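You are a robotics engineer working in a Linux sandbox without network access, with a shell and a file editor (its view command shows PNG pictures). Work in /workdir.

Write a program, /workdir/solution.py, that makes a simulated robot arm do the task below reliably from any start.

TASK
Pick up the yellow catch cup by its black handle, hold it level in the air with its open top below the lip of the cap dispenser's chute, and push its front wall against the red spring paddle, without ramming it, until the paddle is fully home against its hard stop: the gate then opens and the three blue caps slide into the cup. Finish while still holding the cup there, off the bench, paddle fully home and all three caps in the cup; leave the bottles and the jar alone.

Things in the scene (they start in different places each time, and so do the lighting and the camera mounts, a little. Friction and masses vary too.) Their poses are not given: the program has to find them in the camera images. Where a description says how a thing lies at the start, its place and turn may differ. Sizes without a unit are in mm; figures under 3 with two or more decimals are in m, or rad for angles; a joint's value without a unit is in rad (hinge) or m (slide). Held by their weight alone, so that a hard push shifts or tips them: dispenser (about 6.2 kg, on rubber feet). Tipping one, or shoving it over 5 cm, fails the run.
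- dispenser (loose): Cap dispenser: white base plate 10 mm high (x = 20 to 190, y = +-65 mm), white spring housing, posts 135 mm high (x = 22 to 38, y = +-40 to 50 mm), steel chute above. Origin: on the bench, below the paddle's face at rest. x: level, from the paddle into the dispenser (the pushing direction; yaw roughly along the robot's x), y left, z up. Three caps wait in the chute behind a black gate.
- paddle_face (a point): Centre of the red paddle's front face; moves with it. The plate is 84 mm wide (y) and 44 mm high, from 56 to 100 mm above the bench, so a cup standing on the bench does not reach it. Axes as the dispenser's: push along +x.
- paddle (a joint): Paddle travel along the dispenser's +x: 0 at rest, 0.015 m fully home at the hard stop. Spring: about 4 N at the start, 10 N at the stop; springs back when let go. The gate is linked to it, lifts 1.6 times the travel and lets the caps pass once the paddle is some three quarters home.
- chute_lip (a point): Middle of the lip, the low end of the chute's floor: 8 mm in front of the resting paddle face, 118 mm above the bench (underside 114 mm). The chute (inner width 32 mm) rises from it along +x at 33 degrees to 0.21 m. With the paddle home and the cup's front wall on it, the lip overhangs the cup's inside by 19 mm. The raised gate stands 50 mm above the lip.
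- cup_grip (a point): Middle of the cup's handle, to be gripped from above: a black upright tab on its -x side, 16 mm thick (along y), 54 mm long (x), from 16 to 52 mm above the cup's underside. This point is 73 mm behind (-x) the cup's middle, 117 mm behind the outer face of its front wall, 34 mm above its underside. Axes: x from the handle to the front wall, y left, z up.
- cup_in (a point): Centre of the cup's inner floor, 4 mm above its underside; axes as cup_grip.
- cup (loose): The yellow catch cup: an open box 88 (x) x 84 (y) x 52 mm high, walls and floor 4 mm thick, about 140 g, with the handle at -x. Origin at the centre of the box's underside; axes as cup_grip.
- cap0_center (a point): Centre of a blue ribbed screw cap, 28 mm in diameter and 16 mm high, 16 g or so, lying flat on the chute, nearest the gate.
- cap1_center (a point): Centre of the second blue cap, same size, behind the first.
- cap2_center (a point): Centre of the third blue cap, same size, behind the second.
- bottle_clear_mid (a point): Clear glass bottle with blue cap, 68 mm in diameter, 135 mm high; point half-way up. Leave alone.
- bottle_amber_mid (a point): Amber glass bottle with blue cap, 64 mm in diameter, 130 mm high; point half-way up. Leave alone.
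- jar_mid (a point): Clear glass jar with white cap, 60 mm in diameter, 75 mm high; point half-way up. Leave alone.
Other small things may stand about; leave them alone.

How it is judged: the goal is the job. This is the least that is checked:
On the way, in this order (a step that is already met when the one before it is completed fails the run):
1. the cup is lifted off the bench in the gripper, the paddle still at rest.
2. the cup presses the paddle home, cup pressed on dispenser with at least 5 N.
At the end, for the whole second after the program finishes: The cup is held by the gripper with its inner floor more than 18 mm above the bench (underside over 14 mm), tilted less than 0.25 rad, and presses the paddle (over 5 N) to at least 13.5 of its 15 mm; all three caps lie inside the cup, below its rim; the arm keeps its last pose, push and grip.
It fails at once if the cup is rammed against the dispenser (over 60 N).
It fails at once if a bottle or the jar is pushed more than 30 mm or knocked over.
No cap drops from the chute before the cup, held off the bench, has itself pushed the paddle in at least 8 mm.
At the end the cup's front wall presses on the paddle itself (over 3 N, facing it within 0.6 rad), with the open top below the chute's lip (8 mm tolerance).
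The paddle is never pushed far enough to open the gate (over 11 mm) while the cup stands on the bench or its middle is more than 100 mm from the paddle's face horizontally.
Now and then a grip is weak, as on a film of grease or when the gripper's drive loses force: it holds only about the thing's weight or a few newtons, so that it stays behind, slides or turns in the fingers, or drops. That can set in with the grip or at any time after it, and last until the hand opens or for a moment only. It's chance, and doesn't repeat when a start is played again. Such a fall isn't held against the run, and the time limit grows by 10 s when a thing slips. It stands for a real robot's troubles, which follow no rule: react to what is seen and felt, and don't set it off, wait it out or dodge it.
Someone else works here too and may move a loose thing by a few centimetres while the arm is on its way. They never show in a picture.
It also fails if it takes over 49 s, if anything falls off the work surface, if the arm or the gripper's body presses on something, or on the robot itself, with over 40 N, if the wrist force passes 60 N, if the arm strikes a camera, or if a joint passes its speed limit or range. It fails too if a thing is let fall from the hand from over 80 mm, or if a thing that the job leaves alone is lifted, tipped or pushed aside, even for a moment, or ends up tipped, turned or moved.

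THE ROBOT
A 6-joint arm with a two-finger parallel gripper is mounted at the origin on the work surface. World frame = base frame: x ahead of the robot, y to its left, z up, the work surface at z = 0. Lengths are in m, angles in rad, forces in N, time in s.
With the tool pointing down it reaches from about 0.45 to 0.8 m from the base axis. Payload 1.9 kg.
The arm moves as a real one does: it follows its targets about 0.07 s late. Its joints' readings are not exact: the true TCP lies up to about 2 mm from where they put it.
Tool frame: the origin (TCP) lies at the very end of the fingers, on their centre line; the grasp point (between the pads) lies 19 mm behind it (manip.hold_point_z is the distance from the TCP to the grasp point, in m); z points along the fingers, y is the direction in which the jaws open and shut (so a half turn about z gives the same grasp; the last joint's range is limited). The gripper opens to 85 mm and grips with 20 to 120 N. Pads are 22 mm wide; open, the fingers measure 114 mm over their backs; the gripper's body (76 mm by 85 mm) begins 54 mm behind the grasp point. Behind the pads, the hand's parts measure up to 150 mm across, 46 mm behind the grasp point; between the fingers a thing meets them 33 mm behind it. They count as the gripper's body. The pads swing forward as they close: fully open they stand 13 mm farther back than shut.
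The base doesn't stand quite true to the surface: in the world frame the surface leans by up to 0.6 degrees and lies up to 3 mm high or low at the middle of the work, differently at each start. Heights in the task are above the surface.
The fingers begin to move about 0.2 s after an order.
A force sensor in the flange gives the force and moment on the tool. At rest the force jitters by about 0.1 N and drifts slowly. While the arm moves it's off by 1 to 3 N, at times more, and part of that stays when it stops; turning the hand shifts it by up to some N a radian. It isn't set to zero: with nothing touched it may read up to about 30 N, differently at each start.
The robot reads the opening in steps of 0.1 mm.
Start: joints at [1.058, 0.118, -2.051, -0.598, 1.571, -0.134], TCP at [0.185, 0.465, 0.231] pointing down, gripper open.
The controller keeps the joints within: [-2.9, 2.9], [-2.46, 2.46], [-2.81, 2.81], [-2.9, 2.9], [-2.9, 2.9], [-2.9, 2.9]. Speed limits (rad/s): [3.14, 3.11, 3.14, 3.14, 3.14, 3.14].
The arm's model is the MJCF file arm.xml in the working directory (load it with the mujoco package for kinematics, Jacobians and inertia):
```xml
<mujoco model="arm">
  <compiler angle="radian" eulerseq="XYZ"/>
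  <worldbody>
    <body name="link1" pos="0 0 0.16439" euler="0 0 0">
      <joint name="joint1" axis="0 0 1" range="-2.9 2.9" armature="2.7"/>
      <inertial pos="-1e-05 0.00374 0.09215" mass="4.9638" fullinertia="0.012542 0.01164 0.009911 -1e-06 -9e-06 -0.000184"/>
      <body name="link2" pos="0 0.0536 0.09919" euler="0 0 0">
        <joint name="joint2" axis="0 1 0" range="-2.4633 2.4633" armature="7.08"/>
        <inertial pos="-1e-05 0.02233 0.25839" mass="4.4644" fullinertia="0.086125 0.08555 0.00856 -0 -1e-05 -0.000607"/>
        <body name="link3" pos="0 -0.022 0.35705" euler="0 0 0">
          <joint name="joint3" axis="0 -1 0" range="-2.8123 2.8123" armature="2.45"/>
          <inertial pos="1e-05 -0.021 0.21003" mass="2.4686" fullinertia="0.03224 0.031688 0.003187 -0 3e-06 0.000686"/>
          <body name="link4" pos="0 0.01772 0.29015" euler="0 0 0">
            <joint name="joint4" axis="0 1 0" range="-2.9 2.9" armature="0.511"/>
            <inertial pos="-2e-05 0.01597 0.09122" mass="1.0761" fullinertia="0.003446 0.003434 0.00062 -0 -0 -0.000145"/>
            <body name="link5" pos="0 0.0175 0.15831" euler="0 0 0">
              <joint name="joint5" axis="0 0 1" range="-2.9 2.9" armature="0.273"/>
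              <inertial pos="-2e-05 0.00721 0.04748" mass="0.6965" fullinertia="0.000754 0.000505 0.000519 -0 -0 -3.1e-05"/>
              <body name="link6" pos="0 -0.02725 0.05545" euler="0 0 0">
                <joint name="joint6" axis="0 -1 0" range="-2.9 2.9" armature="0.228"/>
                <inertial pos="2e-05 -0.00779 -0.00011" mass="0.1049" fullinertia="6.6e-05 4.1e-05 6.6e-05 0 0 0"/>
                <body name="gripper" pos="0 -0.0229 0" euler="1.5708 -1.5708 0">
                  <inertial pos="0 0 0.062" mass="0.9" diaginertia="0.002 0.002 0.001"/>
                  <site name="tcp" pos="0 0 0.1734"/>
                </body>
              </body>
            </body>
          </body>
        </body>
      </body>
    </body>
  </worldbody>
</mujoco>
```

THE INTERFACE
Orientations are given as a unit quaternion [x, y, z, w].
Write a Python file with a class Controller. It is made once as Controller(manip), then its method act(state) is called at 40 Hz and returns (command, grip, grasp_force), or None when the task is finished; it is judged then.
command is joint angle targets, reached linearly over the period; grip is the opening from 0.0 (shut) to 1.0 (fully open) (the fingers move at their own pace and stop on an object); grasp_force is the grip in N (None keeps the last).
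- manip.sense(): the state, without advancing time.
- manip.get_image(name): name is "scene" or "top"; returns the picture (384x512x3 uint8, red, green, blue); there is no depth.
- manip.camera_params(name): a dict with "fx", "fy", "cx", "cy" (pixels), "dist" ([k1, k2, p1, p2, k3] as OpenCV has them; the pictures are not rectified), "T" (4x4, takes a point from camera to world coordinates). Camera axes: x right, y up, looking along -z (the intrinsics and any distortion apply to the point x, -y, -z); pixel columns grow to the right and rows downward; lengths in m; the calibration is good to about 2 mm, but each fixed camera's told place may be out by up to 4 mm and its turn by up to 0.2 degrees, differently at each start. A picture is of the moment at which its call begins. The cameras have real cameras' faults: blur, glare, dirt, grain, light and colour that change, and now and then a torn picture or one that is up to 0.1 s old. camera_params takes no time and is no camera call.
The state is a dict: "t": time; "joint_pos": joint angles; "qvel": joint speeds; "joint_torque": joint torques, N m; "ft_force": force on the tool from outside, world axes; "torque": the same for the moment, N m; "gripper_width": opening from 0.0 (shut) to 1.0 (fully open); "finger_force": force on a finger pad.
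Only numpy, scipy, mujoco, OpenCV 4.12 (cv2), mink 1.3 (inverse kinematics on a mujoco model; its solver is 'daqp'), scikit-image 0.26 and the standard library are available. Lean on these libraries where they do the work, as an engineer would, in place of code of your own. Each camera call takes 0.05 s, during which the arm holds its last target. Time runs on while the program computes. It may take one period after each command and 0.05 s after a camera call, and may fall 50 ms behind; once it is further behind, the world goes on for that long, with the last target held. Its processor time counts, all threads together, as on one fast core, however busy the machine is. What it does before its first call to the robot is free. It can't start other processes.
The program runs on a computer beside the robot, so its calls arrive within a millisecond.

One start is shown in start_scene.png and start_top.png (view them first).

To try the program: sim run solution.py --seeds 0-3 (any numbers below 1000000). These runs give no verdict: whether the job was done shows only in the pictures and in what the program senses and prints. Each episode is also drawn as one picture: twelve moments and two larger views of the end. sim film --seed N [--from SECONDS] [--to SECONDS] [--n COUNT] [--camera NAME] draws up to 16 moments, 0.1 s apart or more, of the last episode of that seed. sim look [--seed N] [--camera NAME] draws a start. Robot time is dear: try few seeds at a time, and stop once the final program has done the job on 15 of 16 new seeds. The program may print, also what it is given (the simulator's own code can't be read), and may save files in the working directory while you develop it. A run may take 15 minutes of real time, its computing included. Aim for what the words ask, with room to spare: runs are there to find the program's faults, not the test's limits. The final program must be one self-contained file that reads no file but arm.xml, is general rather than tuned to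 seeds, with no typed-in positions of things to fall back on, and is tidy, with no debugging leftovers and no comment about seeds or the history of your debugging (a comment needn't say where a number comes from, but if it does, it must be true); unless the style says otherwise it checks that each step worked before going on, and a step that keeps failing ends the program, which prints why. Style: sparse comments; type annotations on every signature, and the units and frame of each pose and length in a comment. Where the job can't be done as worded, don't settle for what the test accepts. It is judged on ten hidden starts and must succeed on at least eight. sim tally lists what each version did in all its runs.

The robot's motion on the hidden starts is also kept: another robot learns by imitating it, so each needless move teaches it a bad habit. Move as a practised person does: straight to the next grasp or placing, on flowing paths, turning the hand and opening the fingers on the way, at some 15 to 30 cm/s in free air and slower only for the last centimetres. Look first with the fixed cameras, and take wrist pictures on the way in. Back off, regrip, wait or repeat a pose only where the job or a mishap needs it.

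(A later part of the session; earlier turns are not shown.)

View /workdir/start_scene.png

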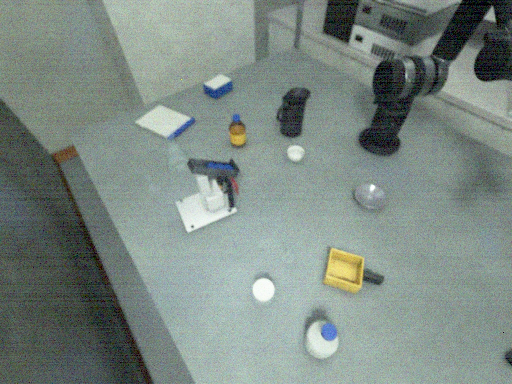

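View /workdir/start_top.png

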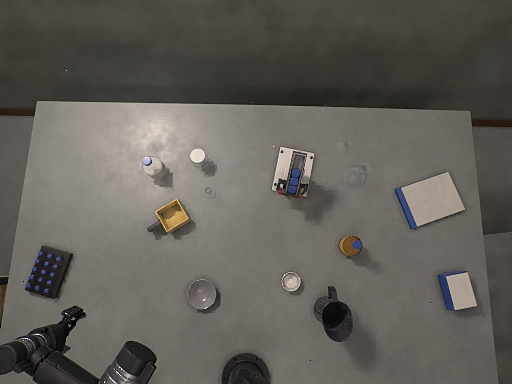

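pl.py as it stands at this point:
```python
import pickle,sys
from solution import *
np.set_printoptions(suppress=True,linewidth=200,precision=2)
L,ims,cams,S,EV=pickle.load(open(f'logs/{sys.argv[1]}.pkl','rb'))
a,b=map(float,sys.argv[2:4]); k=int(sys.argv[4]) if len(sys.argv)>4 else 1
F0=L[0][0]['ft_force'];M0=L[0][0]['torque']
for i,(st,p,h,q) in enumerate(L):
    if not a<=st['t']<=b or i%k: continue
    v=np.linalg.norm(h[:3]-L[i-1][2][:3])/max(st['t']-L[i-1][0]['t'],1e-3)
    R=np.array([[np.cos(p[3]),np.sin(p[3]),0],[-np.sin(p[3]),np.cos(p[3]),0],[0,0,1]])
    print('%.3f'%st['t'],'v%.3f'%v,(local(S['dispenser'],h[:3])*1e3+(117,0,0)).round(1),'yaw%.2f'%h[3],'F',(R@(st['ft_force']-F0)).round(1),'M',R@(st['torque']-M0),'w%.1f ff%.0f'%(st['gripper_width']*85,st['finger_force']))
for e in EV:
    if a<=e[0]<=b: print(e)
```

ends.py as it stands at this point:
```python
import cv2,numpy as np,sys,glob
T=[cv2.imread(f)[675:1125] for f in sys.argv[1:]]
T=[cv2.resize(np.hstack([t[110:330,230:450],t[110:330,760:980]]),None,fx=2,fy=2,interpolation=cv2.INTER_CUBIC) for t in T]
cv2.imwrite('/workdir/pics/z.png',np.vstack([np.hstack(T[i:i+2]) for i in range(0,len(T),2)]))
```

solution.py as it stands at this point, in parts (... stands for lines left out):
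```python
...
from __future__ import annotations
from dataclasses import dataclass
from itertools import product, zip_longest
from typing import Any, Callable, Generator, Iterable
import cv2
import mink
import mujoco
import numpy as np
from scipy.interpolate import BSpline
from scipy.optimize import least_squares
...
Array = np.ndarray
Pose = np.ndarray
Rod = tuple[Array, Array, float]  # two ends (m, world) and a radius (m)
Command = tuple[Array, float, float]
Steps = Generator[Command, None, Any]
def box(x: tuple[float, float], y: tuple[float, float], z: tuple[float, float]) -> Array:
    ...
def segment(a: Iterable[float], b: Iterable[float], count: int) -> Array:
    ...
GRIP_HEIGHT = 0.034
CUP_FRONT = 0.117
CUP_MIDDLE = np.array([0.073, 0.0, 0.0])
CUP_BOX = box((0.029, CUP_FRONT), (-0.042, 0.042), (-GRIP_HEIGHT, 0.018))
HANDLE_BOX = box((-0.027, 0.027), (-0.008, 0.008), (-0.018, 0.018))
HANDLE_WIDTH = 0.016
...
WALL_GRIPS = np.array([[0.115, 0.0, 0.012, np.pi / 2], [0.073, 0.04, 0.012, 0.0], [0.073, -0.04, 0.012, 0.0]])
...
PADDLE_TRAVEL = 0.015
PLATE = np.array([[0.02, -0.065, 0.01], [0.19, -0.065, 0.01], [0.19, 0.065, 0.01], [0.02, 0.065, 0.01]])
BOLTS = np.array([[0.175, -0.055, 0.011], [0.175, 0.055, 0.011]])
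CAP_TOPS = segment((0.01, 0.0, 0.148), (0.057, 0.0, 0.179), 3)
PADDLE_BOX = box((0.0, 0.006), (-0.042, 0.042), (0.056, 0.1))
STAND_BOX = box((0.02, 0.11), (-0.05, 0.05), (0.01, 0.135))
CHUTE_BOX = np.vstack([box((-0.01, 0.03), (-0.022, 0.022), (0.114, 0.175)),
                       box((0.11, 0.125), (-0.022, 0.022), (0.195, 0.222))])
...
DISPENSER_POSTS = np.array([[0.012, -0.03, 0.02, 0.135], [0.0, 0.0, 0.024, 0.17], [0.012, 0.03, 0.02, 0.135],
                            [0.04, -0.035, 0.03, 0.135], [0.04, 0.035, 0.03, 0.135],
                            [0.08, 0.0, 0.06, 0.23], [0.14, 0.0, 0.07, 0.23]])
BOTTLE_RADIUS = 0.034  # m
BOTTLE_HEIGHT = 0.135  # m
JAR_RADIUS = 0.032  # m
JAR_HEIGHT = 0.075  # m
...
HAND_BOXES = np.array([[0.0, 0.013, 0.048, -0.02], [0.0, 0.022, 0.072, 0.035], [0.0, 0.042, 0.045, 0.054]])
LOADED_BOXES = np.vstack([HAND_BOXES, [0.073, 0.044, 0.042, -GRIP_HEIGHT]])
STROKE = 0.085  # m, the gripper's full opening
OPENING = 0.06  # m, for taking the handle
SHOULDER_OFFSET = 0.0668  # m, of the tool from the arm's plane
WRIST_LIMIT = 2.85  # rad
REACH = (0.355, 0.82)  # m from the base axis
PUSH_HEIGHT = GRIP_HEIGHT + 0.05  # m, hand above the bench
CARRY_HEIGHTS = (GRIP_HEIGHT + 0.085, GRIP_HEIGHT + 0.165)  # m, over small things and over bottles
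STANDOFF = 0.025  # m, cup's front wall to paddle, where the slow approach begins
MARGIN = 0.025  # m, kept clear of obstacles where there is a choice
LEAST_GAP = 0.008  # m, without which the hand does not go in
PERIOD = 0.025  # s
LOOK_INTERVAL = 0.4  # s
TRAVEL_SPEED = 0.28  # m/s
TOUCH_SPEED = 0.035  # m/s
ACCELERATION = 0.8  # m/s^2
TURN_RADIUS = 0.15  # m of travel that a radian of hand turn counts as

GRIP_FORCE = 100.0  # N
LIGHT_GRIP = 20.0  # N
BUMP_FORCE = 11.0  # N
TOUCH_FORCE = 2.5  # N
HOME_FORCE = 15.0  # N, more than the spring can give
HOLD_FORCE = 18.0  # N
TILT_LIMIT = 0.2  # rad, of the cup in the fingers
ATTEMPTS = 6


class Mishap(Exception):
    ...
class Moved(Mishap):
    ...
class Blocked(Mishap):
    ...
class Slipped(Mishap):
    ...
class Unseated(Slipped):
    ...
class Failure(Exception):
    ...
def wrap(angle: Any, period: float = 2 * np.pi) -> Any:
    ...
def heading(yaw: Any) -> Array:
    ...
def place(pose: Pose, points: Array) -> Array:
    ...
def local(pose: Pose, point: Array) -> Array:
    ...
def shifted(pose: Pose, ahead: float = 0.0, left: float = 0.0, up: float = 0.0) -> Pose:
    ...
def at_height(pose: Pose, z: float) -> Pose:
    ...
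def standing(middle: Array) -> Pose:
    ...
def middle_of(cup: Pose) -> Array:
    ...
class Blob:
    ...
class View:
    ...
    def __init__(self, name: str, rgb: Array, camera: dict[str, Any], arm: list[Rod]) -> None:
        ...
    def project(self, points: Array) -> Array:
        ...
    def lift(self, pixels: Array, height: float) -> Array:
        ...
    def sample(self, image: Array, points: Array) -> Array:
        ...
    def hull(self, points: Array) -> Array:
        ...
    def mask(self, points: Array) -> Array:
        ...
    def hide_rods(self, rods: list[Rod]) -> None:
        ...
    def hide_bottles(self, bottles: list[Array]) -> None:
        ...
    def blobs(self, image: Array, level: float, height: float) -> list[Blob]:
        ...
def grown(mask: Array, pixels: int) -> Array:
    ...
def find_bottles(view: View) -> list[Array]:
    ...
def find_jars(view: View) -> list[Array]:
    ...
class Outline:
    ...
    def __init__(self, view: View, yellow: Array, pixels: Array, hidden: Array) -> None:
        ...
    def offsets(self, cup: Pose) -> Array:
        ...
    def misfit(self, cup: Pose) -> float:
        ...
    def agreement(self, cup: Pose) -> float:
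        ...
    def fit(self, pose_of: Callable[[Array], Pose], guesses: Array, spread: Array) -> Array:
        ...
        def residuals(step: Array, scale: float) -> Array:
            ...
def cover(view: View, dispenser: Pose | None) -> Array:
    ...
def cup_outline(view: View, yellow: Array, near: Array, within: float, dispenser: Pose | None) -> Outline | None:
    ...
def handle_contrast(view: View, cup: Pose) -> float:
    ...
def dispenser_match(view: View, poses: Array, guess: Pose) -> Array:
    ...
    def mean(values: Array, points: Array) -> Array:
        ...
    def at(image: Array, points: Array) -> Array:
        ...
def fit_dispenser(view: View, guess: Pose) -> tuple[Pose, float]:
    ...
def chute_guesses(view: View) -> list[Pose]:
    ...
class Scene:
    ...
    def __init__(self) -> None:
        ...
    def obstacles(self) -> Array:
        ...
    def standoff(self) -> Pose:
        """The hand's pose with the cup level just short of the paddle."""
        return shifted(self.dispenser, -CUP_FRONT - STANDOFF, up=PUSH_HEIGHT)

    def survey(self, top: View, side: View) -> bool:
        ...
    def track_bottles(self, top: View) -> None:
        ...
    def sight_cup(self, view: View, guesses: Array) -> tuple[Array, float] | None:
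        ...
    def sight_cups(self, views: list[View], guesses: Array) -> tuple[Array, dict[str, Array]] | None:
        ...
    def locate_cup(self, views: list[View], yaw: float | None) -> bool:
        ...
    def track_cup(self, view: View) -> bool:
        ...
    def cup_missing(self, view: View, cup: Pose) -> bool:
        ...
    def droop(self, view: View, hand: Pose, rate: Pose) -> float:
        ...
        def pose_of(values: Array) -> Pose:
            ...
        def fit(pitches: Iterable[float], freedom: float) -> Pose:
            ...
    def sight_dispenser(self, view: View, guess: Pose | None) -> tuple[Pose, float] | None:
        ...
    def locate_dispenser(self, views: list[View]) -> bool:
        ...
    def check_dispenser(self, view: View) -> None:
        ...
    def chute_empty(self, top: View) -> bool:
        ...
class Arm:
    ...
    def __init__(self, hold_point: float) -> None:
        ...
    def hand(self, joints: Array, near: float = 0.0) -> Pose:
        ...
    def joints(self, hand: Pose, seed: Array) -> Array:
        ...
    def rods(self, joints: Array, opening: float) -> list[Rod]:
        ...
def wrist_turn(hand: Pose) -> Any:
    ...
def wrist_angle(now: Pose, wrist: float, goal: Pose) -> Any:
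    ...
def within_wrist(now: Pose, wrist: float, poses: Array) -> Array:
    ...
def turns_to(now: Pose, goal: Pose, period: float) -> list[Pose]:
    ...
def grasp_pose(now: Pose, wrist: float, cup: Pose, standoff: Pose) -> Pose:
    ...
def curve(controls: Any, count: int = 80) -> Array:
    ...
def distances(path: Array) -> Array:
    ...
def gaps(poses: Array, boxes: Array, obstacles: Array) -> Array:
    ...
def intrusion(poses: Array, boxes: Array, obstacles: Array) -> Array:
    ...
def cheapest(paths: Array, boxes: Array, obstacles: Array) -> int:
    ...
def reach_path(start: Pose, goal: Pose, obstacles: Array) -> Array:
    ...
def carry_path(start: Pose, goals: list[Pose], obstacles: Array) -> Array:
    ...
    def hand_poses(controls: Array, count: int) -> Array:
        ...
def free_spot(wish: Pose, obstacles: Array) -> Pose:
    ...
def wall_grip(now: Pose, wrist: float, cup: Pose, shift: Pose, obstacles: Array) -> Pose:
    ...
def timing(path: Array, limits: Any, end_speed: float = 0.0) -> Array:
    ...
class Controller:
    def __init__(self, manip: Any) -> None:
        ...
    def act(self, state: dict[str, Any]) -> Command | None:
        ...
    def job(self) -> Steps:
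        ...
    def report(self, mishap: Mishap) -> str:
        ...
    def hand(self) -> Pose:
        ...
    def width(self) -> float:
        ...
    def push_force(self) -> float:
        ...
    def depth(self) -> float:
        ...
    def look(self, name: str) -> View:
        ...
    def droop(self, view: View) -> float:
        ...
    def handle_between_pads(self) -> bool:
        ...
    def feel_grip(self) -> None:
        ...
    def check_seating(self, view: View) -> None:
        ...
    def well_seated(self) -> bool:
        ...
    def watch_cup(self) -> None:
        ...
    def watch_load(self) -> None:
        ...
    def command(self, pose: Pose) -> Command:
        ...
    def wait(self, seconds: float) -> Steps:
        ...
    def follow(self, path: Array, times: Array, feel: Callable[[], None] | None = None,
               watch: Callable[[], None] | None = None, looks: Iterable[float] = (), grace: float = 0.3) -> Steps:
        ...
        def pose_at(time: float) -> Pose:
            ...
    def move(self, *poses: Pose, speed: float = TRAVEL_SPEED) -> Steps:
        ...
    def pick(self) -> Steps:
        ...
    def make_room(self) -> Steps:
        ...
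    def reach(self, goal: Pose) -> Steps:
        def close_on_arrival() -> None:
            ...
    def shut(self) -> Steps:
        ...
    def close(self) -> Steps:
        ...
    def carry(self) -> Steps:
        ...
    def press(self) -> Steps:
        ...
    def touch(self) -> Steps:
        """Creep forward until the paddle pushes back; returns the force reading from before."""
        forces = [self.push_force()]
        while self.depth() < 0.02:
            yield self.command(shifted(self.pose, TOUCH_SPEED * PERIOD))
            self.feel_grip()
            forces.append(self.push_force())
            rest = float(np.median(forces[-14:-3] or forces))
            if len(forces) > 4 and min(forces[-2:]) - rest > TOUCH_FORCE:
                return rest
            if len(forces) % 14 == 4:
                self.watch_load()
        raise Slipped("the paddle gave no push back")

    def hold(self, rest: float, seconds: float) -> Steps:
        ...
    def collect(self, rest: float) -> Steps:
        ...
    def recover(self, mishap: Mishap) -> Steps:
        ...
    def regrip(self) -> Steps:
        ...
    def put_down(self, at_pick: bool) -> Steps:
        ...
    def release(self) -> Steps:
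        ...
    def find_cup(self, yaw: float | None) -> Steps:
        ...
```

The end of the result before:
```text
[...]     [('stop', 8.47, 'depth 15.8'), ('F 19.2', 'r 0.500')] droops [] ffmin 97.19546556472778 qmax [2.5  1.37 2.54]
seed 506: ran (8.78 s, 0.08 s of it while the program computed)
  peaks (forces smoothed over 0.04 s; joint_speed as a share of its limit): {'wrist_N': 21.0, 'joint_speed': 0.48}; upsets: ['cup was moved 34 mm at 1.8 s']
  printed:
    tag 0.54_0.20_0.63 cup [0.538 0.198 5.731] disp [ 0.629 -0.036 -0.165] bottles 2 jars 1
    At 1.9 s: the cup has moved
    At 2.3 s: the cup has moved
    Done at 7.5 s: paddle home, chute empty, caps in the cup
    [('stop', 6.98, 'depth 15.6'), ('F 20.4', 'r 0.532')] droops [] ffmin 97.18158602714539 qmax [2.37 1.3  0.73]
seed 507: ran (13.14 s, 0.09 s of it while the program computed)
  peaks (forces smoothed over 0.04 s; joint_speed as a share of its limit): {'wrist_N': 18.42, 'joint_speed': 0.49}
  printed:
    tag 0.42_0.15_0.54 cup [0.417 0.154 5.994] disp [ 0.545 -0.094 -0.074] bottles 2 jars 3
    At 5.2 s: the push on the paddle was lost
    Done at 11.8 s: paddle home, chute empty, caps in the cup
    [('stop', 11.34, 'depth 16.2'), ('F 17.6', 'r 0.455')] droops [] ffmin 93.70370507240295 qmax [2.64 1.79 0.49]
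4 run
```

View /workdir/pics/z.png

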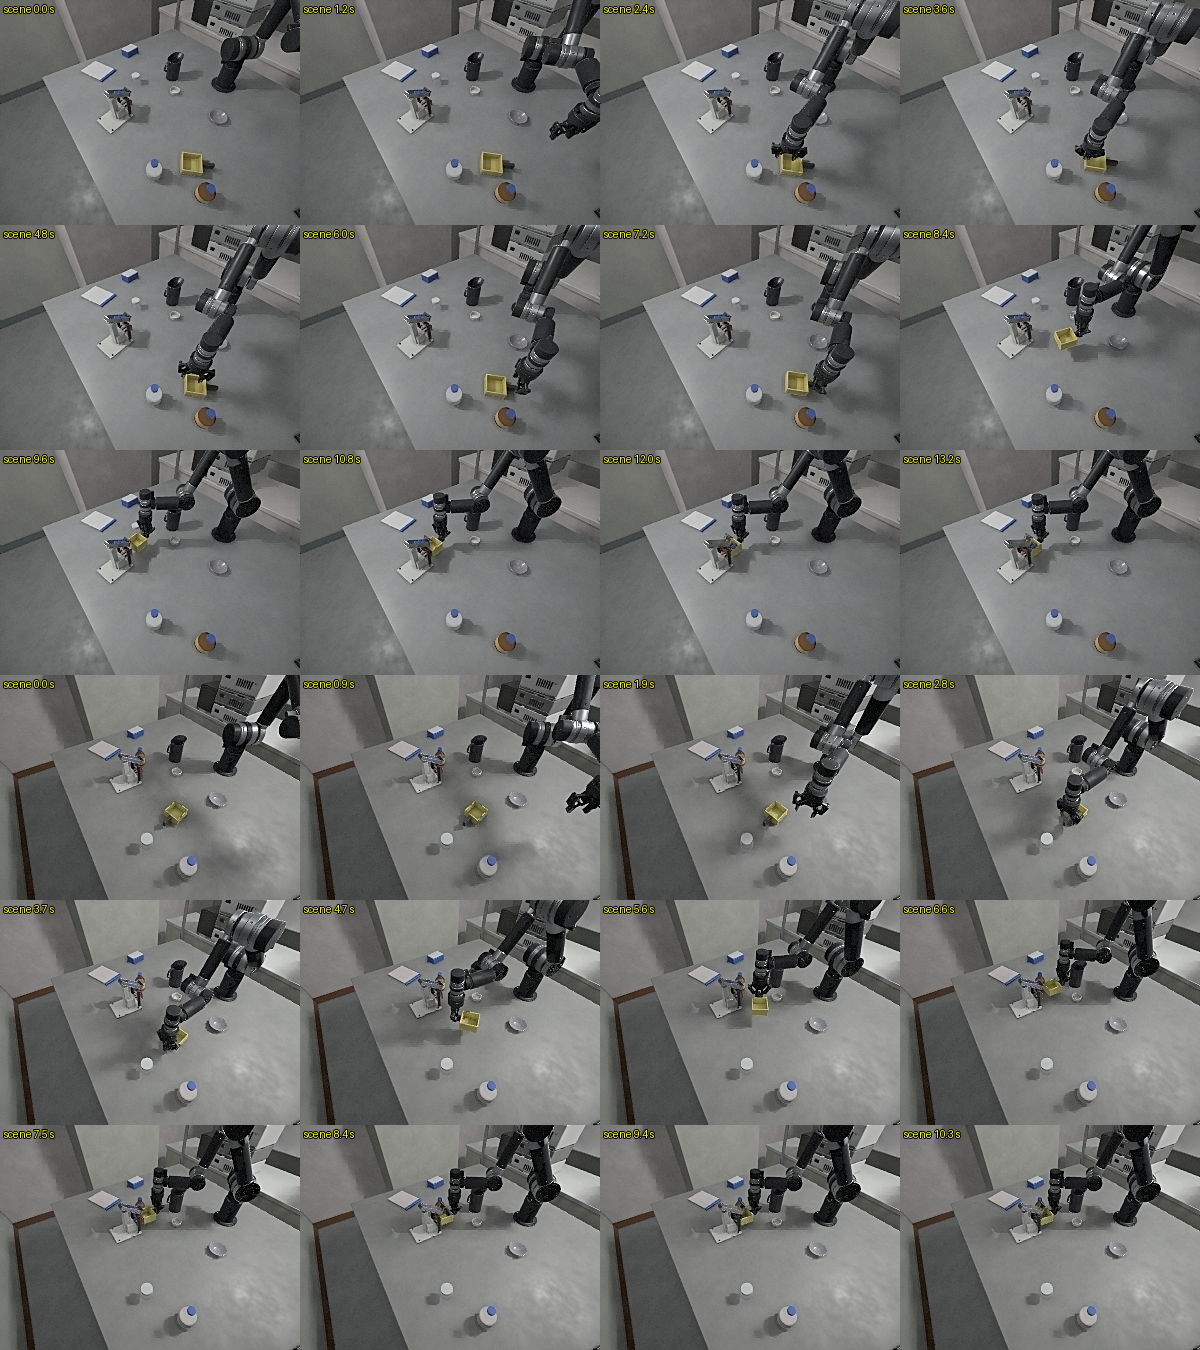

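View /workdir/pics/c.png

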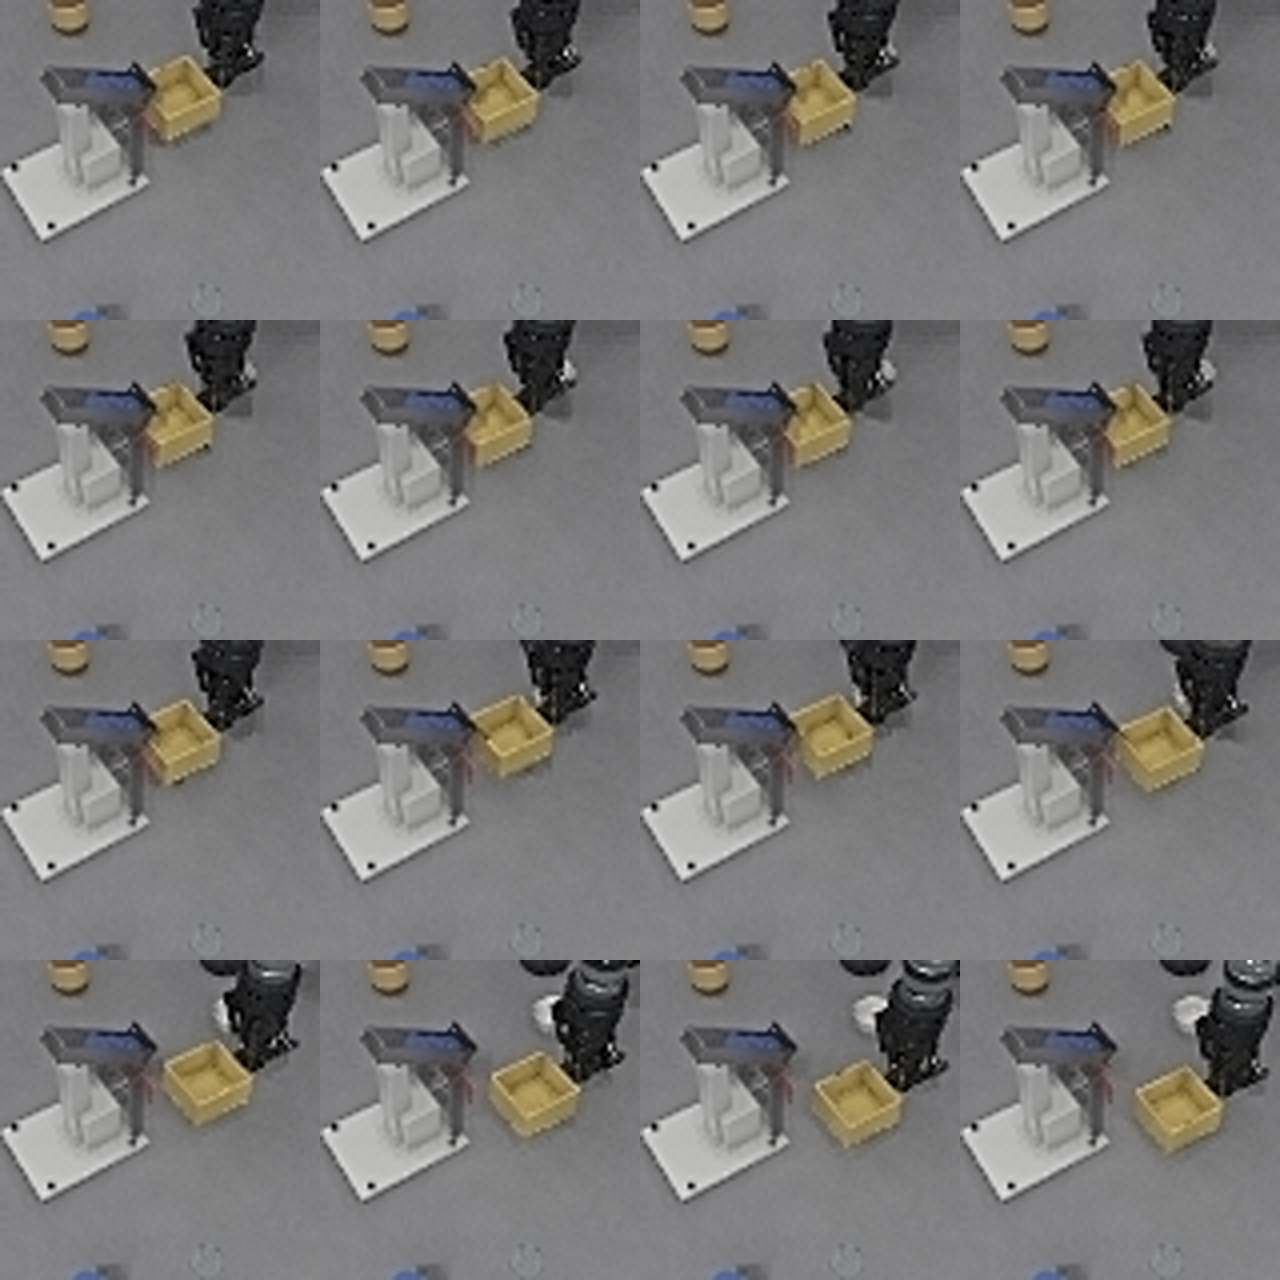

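```bash
cd /workdir; python pl.py 0.42_0.15_0.54 4.3 5.3 | cut -c1-120; python pl.py 0.54_0.20_0.63 1.3 3 40 | grep sight_cup; python - <<'E'
import pickle
from solution import *
np.set_printoptions(suppress=True,precision=3)
for t in ('0.54_0.31_0.63','0.60_0.11_0.53'):
    L,ims,cams,SS,EV=pickle.load(open(f'logs/{t}.pkl','rb'))
    S=Scene();S.survey(*[View(i[0],i[2],cams[i[0]],[]) for i in ims[:2]])
    print(t,'gap at handle',gaps(S.cup,HAND_BOXES,S.obstacles()),[local(S.cup,np.r_[b,0]) for b in S.bottles])
    print('  bottles',np.array(S.bottles),'end rel hand',[local(L[-1][2],np.r_[b,0]) for b in S.bottles])
    for i in ims[-3:]:
        if i[0]=='top': print('  end',np.array(find_bottles(View(i[0],i[2],cams['top'],[]))))
    if t[2]=='6':
        for st,p,h,q in L[-130::8]: print(round(st['t'],2),local(h,np.r_[min(S.bottles,key=lambda b:b[1]),0]),st['ft_force'].round(1))
E
```

```text
4.317 v0.279 [-47.1  48.8 119.4] yaw6.20 F [-0.9  0.5 -1.7] M [ 0.05  0.17 -0.24] w14.7 ff97
4.342 v0.274 [-46.8  42.  119.4] yaw6.20 F [-1.8  0.  -1.5] M [ 0.11  0.16 -0.24] w14.7 ff97
4.417 v0.257 [-45.5  23.2 115.5] yaw6.21 F [-1.3 -2.2 -1.6] M [-0.13  0.12 -0.26] w14.7 ff97
4.442 v0.182 [-45.6  19.3 113.1] yaw6.20 F [-2.8  0.3 -1.8] M [ 0.14  0.18 -0.23] w14.7 ff97
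4.467 v0.202 [-45.1  15.1 110.4] yaw6.20 F [-2.4 -2.  -1.1] M [ 0.06  0.15 -0.24] w14.7 ff97
4.492 v0.211 [-44.4  11.1 107. ] yaw6.20 F [-1.2 -1.5 -0.4] M [-0.01  0.12 -0.26] w14.7 ff97
4.517 v0.210 [-44.1   7.7 103. ] yaw6.20 F [-1.  -2.3 -0. ] M [-0.04  0.04 -0.24] w14.7 ff97
4.542 v0.208 [-44.2   5.3  98.4] yaw6.20 F [-1.2 -2.4 -0.8] M [-0.03  0.15 -0.25] w14.7 ff97
4.567 v0.193 [-44.3   3.6  93.9] yaw6.20 F [-2.3 -0.5 -1.4] M [ 0.01  0.23 -0.24] w14.7 ff97
4.592 v0.168 [-43.7   2.3  89.9] yaw6.20 F [-1.9 -0.4 -3.4] M [ 0.03  0.26 -0.24] w14.7 ff97
4.617 v0.143 [-42.3   1.5  86.8] yaw6.20 F [-2.   0.3 -2.8] M [ 0.04  0.24 -0.24] w14.7 ff97
4.642 v0.131 [-39.9   0.7  84.6] yaw6.20 F [-3.   1.  -3.7] M [ 0.2   0.29 -0.21] w14.7 ff97
4.667 v0.143 [-36.6  -0.3  83.8] yaw6.20 F [-1.5  0.3 -2.3] M [ 0.06  0.13 -0.24] w14.7 ff97
4.692 v0.146 [-33.1  -1.3  83.8] yaw6.20 F [-0.2  0.  -1.3] M [ 0.03  0.06 -0.24] w14.7 ff97
4.717 v0.132 [-29.9  -2.1  84. ] yaw6.20 F [ 1.2  0.8 -1.1] M [ 0.04  0.03 -0.25] w14.7 ff97
4.742 v0.109 [-27.3  -2.6  84.5] yaw6.20 F [ 1.1  0.6 -0.3] M [ 0.05  0.01 -0.24] w14.7 ff97
4.767 v0.084 [-25.3  -2.8  85. ] yaw6.20 F [ 0.  -0.2 -0.5] M [ 0.06  0.02 -0.24] w14.7 ff97
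4.792 v0.058 [-23.9  -2.8  85.3] yaw6.20 F [-1.5 -0.  -1.5] M [ 0.06  0.04 -0.24] w14.7 ff97
4.867 v0.026 [-22.   -2.2  85.3] yaw6.20 F [-1.1  0.3 -1.7] M [ 0.08  0.08 -0.23] w14.7 ff97
4.892 v0.013 [-21.8  -1.9  85.2] yaw6.21 F [-2.   0.1 -1.5] M [ 0.09  0.11 -0.23] w14.7 ff97
4.917 v0.015 [-21.7  -1.6  85.1] yaw6.21 F [-2.2  0.2 -1.7] M [ 0.1   0.12 -0.22] w14.7 ff97
4.942 v0.018 [-21.3  -1.3  85. ] yaw6.21 F [-1.9 -0.  -2. ] M [ 0.1   0.14 -0.23] w14.7 ff97
4.967 v0.026 [-20.7  -1.1  85. ] yaw6.21 F [-1.7 -0.  -1.7] M [ 0.12  0.14 -0.23] w14.7 ff97
4.992 v0.033 [-19.9  -1.   85.1] yaw6.21 F [-1.4  0.7 -1.8] M [ 0.11  0.12 -0.23] w14.7 ff97
5.017 v0.037 [-19.   -0.9  85.2] yaw6.21 F [-1.5  0.1 -1.2] M [ 0.1   0.12 -0.23] w14.7 ff97
5.042 v0.036 [-18.1  -0.8  85.4] yaw6.21 F [-1.5 -0.  -1.5] M [ 0.1   0.1  -0.23] w14.7 ff97
5.067 v0.033 [-17.3  -0.7  85.4] yaw6.21 F [-1.5  0.  -1.2] M [ 0.09  0.1  -0.23] w14.7 ff97
5.092 v0.030 [-16.5  -0.6  85.4] yaw6.21 F [-1.5  0.3 -1.5] M [ 0.1   0.08 -0.23] w14.7 ff97
5.117 v0.027 [-15.9  -0.6  85.3] yaw6.21 F [-0.8  0.7 -1.5] M [ 0.1   0.1  -0.23] w14.7 ff97
5.142 v0.025 [-15.3  -0.5  85.1] yaw6.21 F [-0.4  0.7 -1.3] M [ 0.08  0.11 -0.24] w14.7 ff97
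5.167 v0.024 [-14.7  -0.4  85. ] yaw6.21 F [-0.5  1.1 -1.4] M [ 0.08  0.11 -0.23] w14.7 ff97
5.192 v0.023 [-14.1  -0.3  84.8] yaw6.21 F [-0.9  1.3 -1.3] M [ 0.09  0.1  -0.23] w14.7 ff97
5.217 v0.020 [-13.7  -0.2  84.7] yaw6.21 F [-0.6  1.  -1.5] M [ 0.1   0.07 -0.23] w14.7 ff97
5.242 v0.011 [-13.4  -0.2  84.7] yaw6.21 F [-0.5  0.3 -1.1] M [ 0.08  0.02 -0.23] w14.7 ff97
5.267 v0.005 [-13.5  -0.2  84.6] yaw6.21 F [-1.3  0.2 -1.9] M [ 0.08  0.09 -0.23] w14.7 ff97
5.292 v0.017 [-13.8  -0.1  84.4] yaw6.21 F [-0.4  0.5 -1. ] M [ 0.06 -0.   -0.23] w14.7 ff97
(4.34, 'droop', 0.0, 0.012)
(4.34, 'sight_dispenser', ('scene', (array([-0., -0.,  0.]), 0.96)), 0.008)
(4.79, 'droop', 0.0, 0.012)
(4.79, 'sight_dispenser', ('scene', (array([0., 0., 0.]), 0.96)), 0.008)
(1.46, 'sight_cup', ('scene', (array([-0., -0.,  0.]), 1.0)), 0.008)
(1.86, 'sight_cup', ('scene', (array([-0.01, -0.02,  0.06]), 0.65)), 0.008)
(2.33, 'sight_cup', ('scene', (array([-0.01, -0.01, -0.04]), 0.97)), 0.004)
0.54_0.31_0.63 gap at handle [0.03  0.005 0.032 0.203] [array([ 0.233,  0.056, -0.034]), array([ 0.022,  0.111, -0.034])]
  bottles [[0.738 0.178]
 [0.631 0.368]] end rel hand [array([ 0.285,  0.368, -0.082]), array([ 0.215,  0.575, -0.082])]
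  end [[0.738 0.178]
 [0.631 0.368]]
0.60_0.11_0.53 gap at handle [0.101 0.092 0.072 0.206] [array([-0.106, -0.199, -0.034]), array([ 0.228,  0.444, -0.034])]
  bottles [[ 0.669  0.329]
 [ 0.467 -0.367]] end rel hand [array([ 0.204,  0.595, -0.082]), array([ 0.044, -0.112, -0.082])]
  end [[ 0.669  0.329]
 [ 0.467 -0.368]]
5.35 [-0.27   0.004 -0.12 ] [-6.2  2.4 -2.2]
5.55 [-0.227 -0.091 -0.12 ] [-8.4  3.4 -2.3]
5.8 [-0.137 -0.173 -0.12 ] [-8.5  2.1 -1.8]
6.0 [-0.047 -0.203 -0.12 ] [-7.1  3.6 -0.8]
6.25 [ 0.064 -0.183 -0.12 ] [-8.   2.  -2.6]
6.5 [ 0.107 -0.122 -0.109] [-7.8  3.4 -0.8]
6.7 [ 0.096 -0.11  -0.085] [-8.2  2.1 -3.4]
6.95 [ 0.082 -0.111 -0.086] [-8.7  2.6 -1.5]
7.15 [ 0.075 -0.112 -0.085] [-7.5  3.1 -1.9]
7.4 [ 0.068 -0.113 -0.084] [-8.6  3.  -1.8]
7.6 [ 0.061 -0.112 -0.084] [-7.7  2.4 -2.1]
7.85 [ 0.055 -0.112 -0.084] [-14.8   4.1  -0.7]
8.05 [ 0.05  -0.112 -0.083] [-16.6   4.3  -0.3]
8.25 [ 0.046 -0.112 -0.083] [-18.6   3.2  -0.4]
8.45 [ 0.044 -0.112 -0.083] [-23.6   4.    1. ]
8.65 [ 0.044 -0.112 -0.082] [-28.2   4.5   1.2]
8.95 [ 0.044 -0.112 -0.082] [-27.8   4.8   0.9]
```

```bash
cd /workdir; cat > e11.py <<'E'
exec(open('ed.py').read())
between("        forces = [self.push_force()]\n",'        raise Slipped("the paddle gave no push back")','''        loads = []
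        while self.depth() < 0.02:
            yield self.command(shifted(self.pose, TOUCH_SPEED * PERIOD))
            self.feel_grip()
            loads.append((self.push_force(), self.state["torque"][:2] @ heading(self.pose[3] + np.pi / 2)))
            # The first readings still carry the braking of the arm.
            if len(loads) > 7:
                rest = np.median(loads[3:-3][-11:], axis=0)
                if np.all(np.array(loads[-2:]) - rest > (TOUCH_FORCE, TOUCH_MOMENT)):
                    return float(rest[0])
            if len(loads) % 14 == 3:
                self.watch_load()
''')
rep("TOUCH_FORCE = 2.5  # N\n","TOUCH_FORCE = 2.2  # N\nTOUCH_MOMENT = 0.3  # N m, about the hand's y\n")
rep('''        """The hand's pose with the cup level just short of the paddle."""
        return shifted(self.dispenser, -CUP_FRONT - STANDOFF, up=PUSH_HEIGHT)
''','''        """The hand's pose with the cup level just short of the paddle, a little to one side if it is crowded."""
        home = np.array([shifted(self.dispenser, PADDLE_TRAVEL - CUP_FRONT, left, PUSH_HEIGHT)
                         for left in (0.0, -0.006, 0.006, -0.012, 0.012)])
        room = gaps(home, HAND_BOXES, self.obstacles())[:, :-1].min(axis=1)
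        return shifted(home[np.argmax(np.minimum(room, LEAST_GAP))], -PADDLE_TRAVEL - STANDOFF)
''')
open('solution.py','w').write(s)
E
python e11.py; awk 'length>120' solution.py; md5sum solution.py; sim run solution.py --seeds 504,507,600-607 2>&1 | cut -c1-200 | grep -v drawn; python ends.py pics/film_*_60[0-7].png
```

View /workdir/pics/z.png

```text
722b40bc459efd51769a51b04e5d00e1  solution.py
seed 504: ran (10.27 s, 0.07 s of it while the program computed)
  peaks (forces smoothed over 0.04 s; joint_speed as a share of its limit): {'wrist_N': 19.89, 'joint_speed': 0.46}
  printed:
    Done at 9.0 s: paddle home, chute empty, caps in the cup
seed 507: ran (8.27 s, 0.09 s of it while the program computed)
  peaks (forces smoothed over 0.04 s; joint_speed as a share of its limit): {'wrist_N': 19.29, 'joint_speed': 0.4}
  printed:
    Done at 7.0 s: paddle home, chute empty, caps in the cup
seed 600: ran (9.7 s, 0.07 s of it while the program computed)
  peaks (forces smoothed over 0.04 s; joint_speed as a share of its limit): {'wrist_N': 18.79, 'joint_speed': 0.34}
  printed:
    Done at 8.4 s: paddle home, chute empty, caps in the cup
seed 601: ran (10.07 s, 0.07 s of it while the program computed)
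  peaks (forces smoothed over 0.04 s; joint_speed as a share of its limit): {'wrist_N': 18.37, 'joint_speed': 0.55}
  printed:
    Done at 8.8 s: paddle home, chute empty, caps in the cup
seed 602: ran (8.1 s, 0.07 s of it while the program computed)
  peaks (forces smoothed over 0.04 s; joint_speed as a share of its limit): {'wrist_N': 18.81, 'joint_speed': 0.43}
  printed:
    Done at 6.8 s: paddle home, chute empty, caps in the cup
seed 603: ran (12.53 s, 0.08 s of it while the program computed)
  peaks (forces smoothed over 0.04 s; joint_speed as a share of its limit): {'wrist_N': 19.21, 'joint_speed': 0.44}
  printed:
    At 7.6 s: the cup seems to have turned in the fingers by 0.35 rad
    Done at 11.2 s: paddle home, chute empty, caps in the cup
seed 604: ran (10.82 s, 0.07 s of it while the program computed)
  peaks (forces smoothed over 0.04 s; joint_speed as a share of its limit): {'wrist_N': 18.65, 'joint_speed': 0.56}; upsets: ['cup was moved 19 mm at 2.2 s']
  printed:
    At 2.3 s: the cup has moved
    Done at 9.5 s: paddle home, chute empty, caps in the cup
seed 605: ran (8.48 s, 0.08 s of it while the program computed)
  peaks (forces smoothed over 0.04 s; joint_speed as a share of its limit): {'wrist_N': 18.89, 'joint_speed': 0.27}
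  printed:
    Done at 7.2 s: paddle home, chute empty, caps in the cup
seed 606: ran (9.01 s, 0.08 s of it while the program computed)
  peaks (forces smoothed over 0.04 s; joint_speed as a share of its limit): {'wrist_N': 19.61, 'joint_speed': 0.64}; upsets: ['cup was moved 31 mm at 1.7 s']
  printed:
    At 2.1 s: the cup has moved
    Done at 7.7 s: paddle home, chute empty, caps in the cup
seed 607: ran (10.32 s, 0.07 s of it while the program computed)
  peaks (forces smoothed over 0.04 s; joint_speed as a share of its limit): {'wrist_N': 18.03, 'joint_speed': 0.58}; upsets: ['cup was moved 21 mm at 1.1 s']
  printed:
    At 1.2 s: the cup has moved
    At 2.2 s: the cup has moved
    Done at 9.0 s: paddle home, chute empty, caps in the cup
10 run
```

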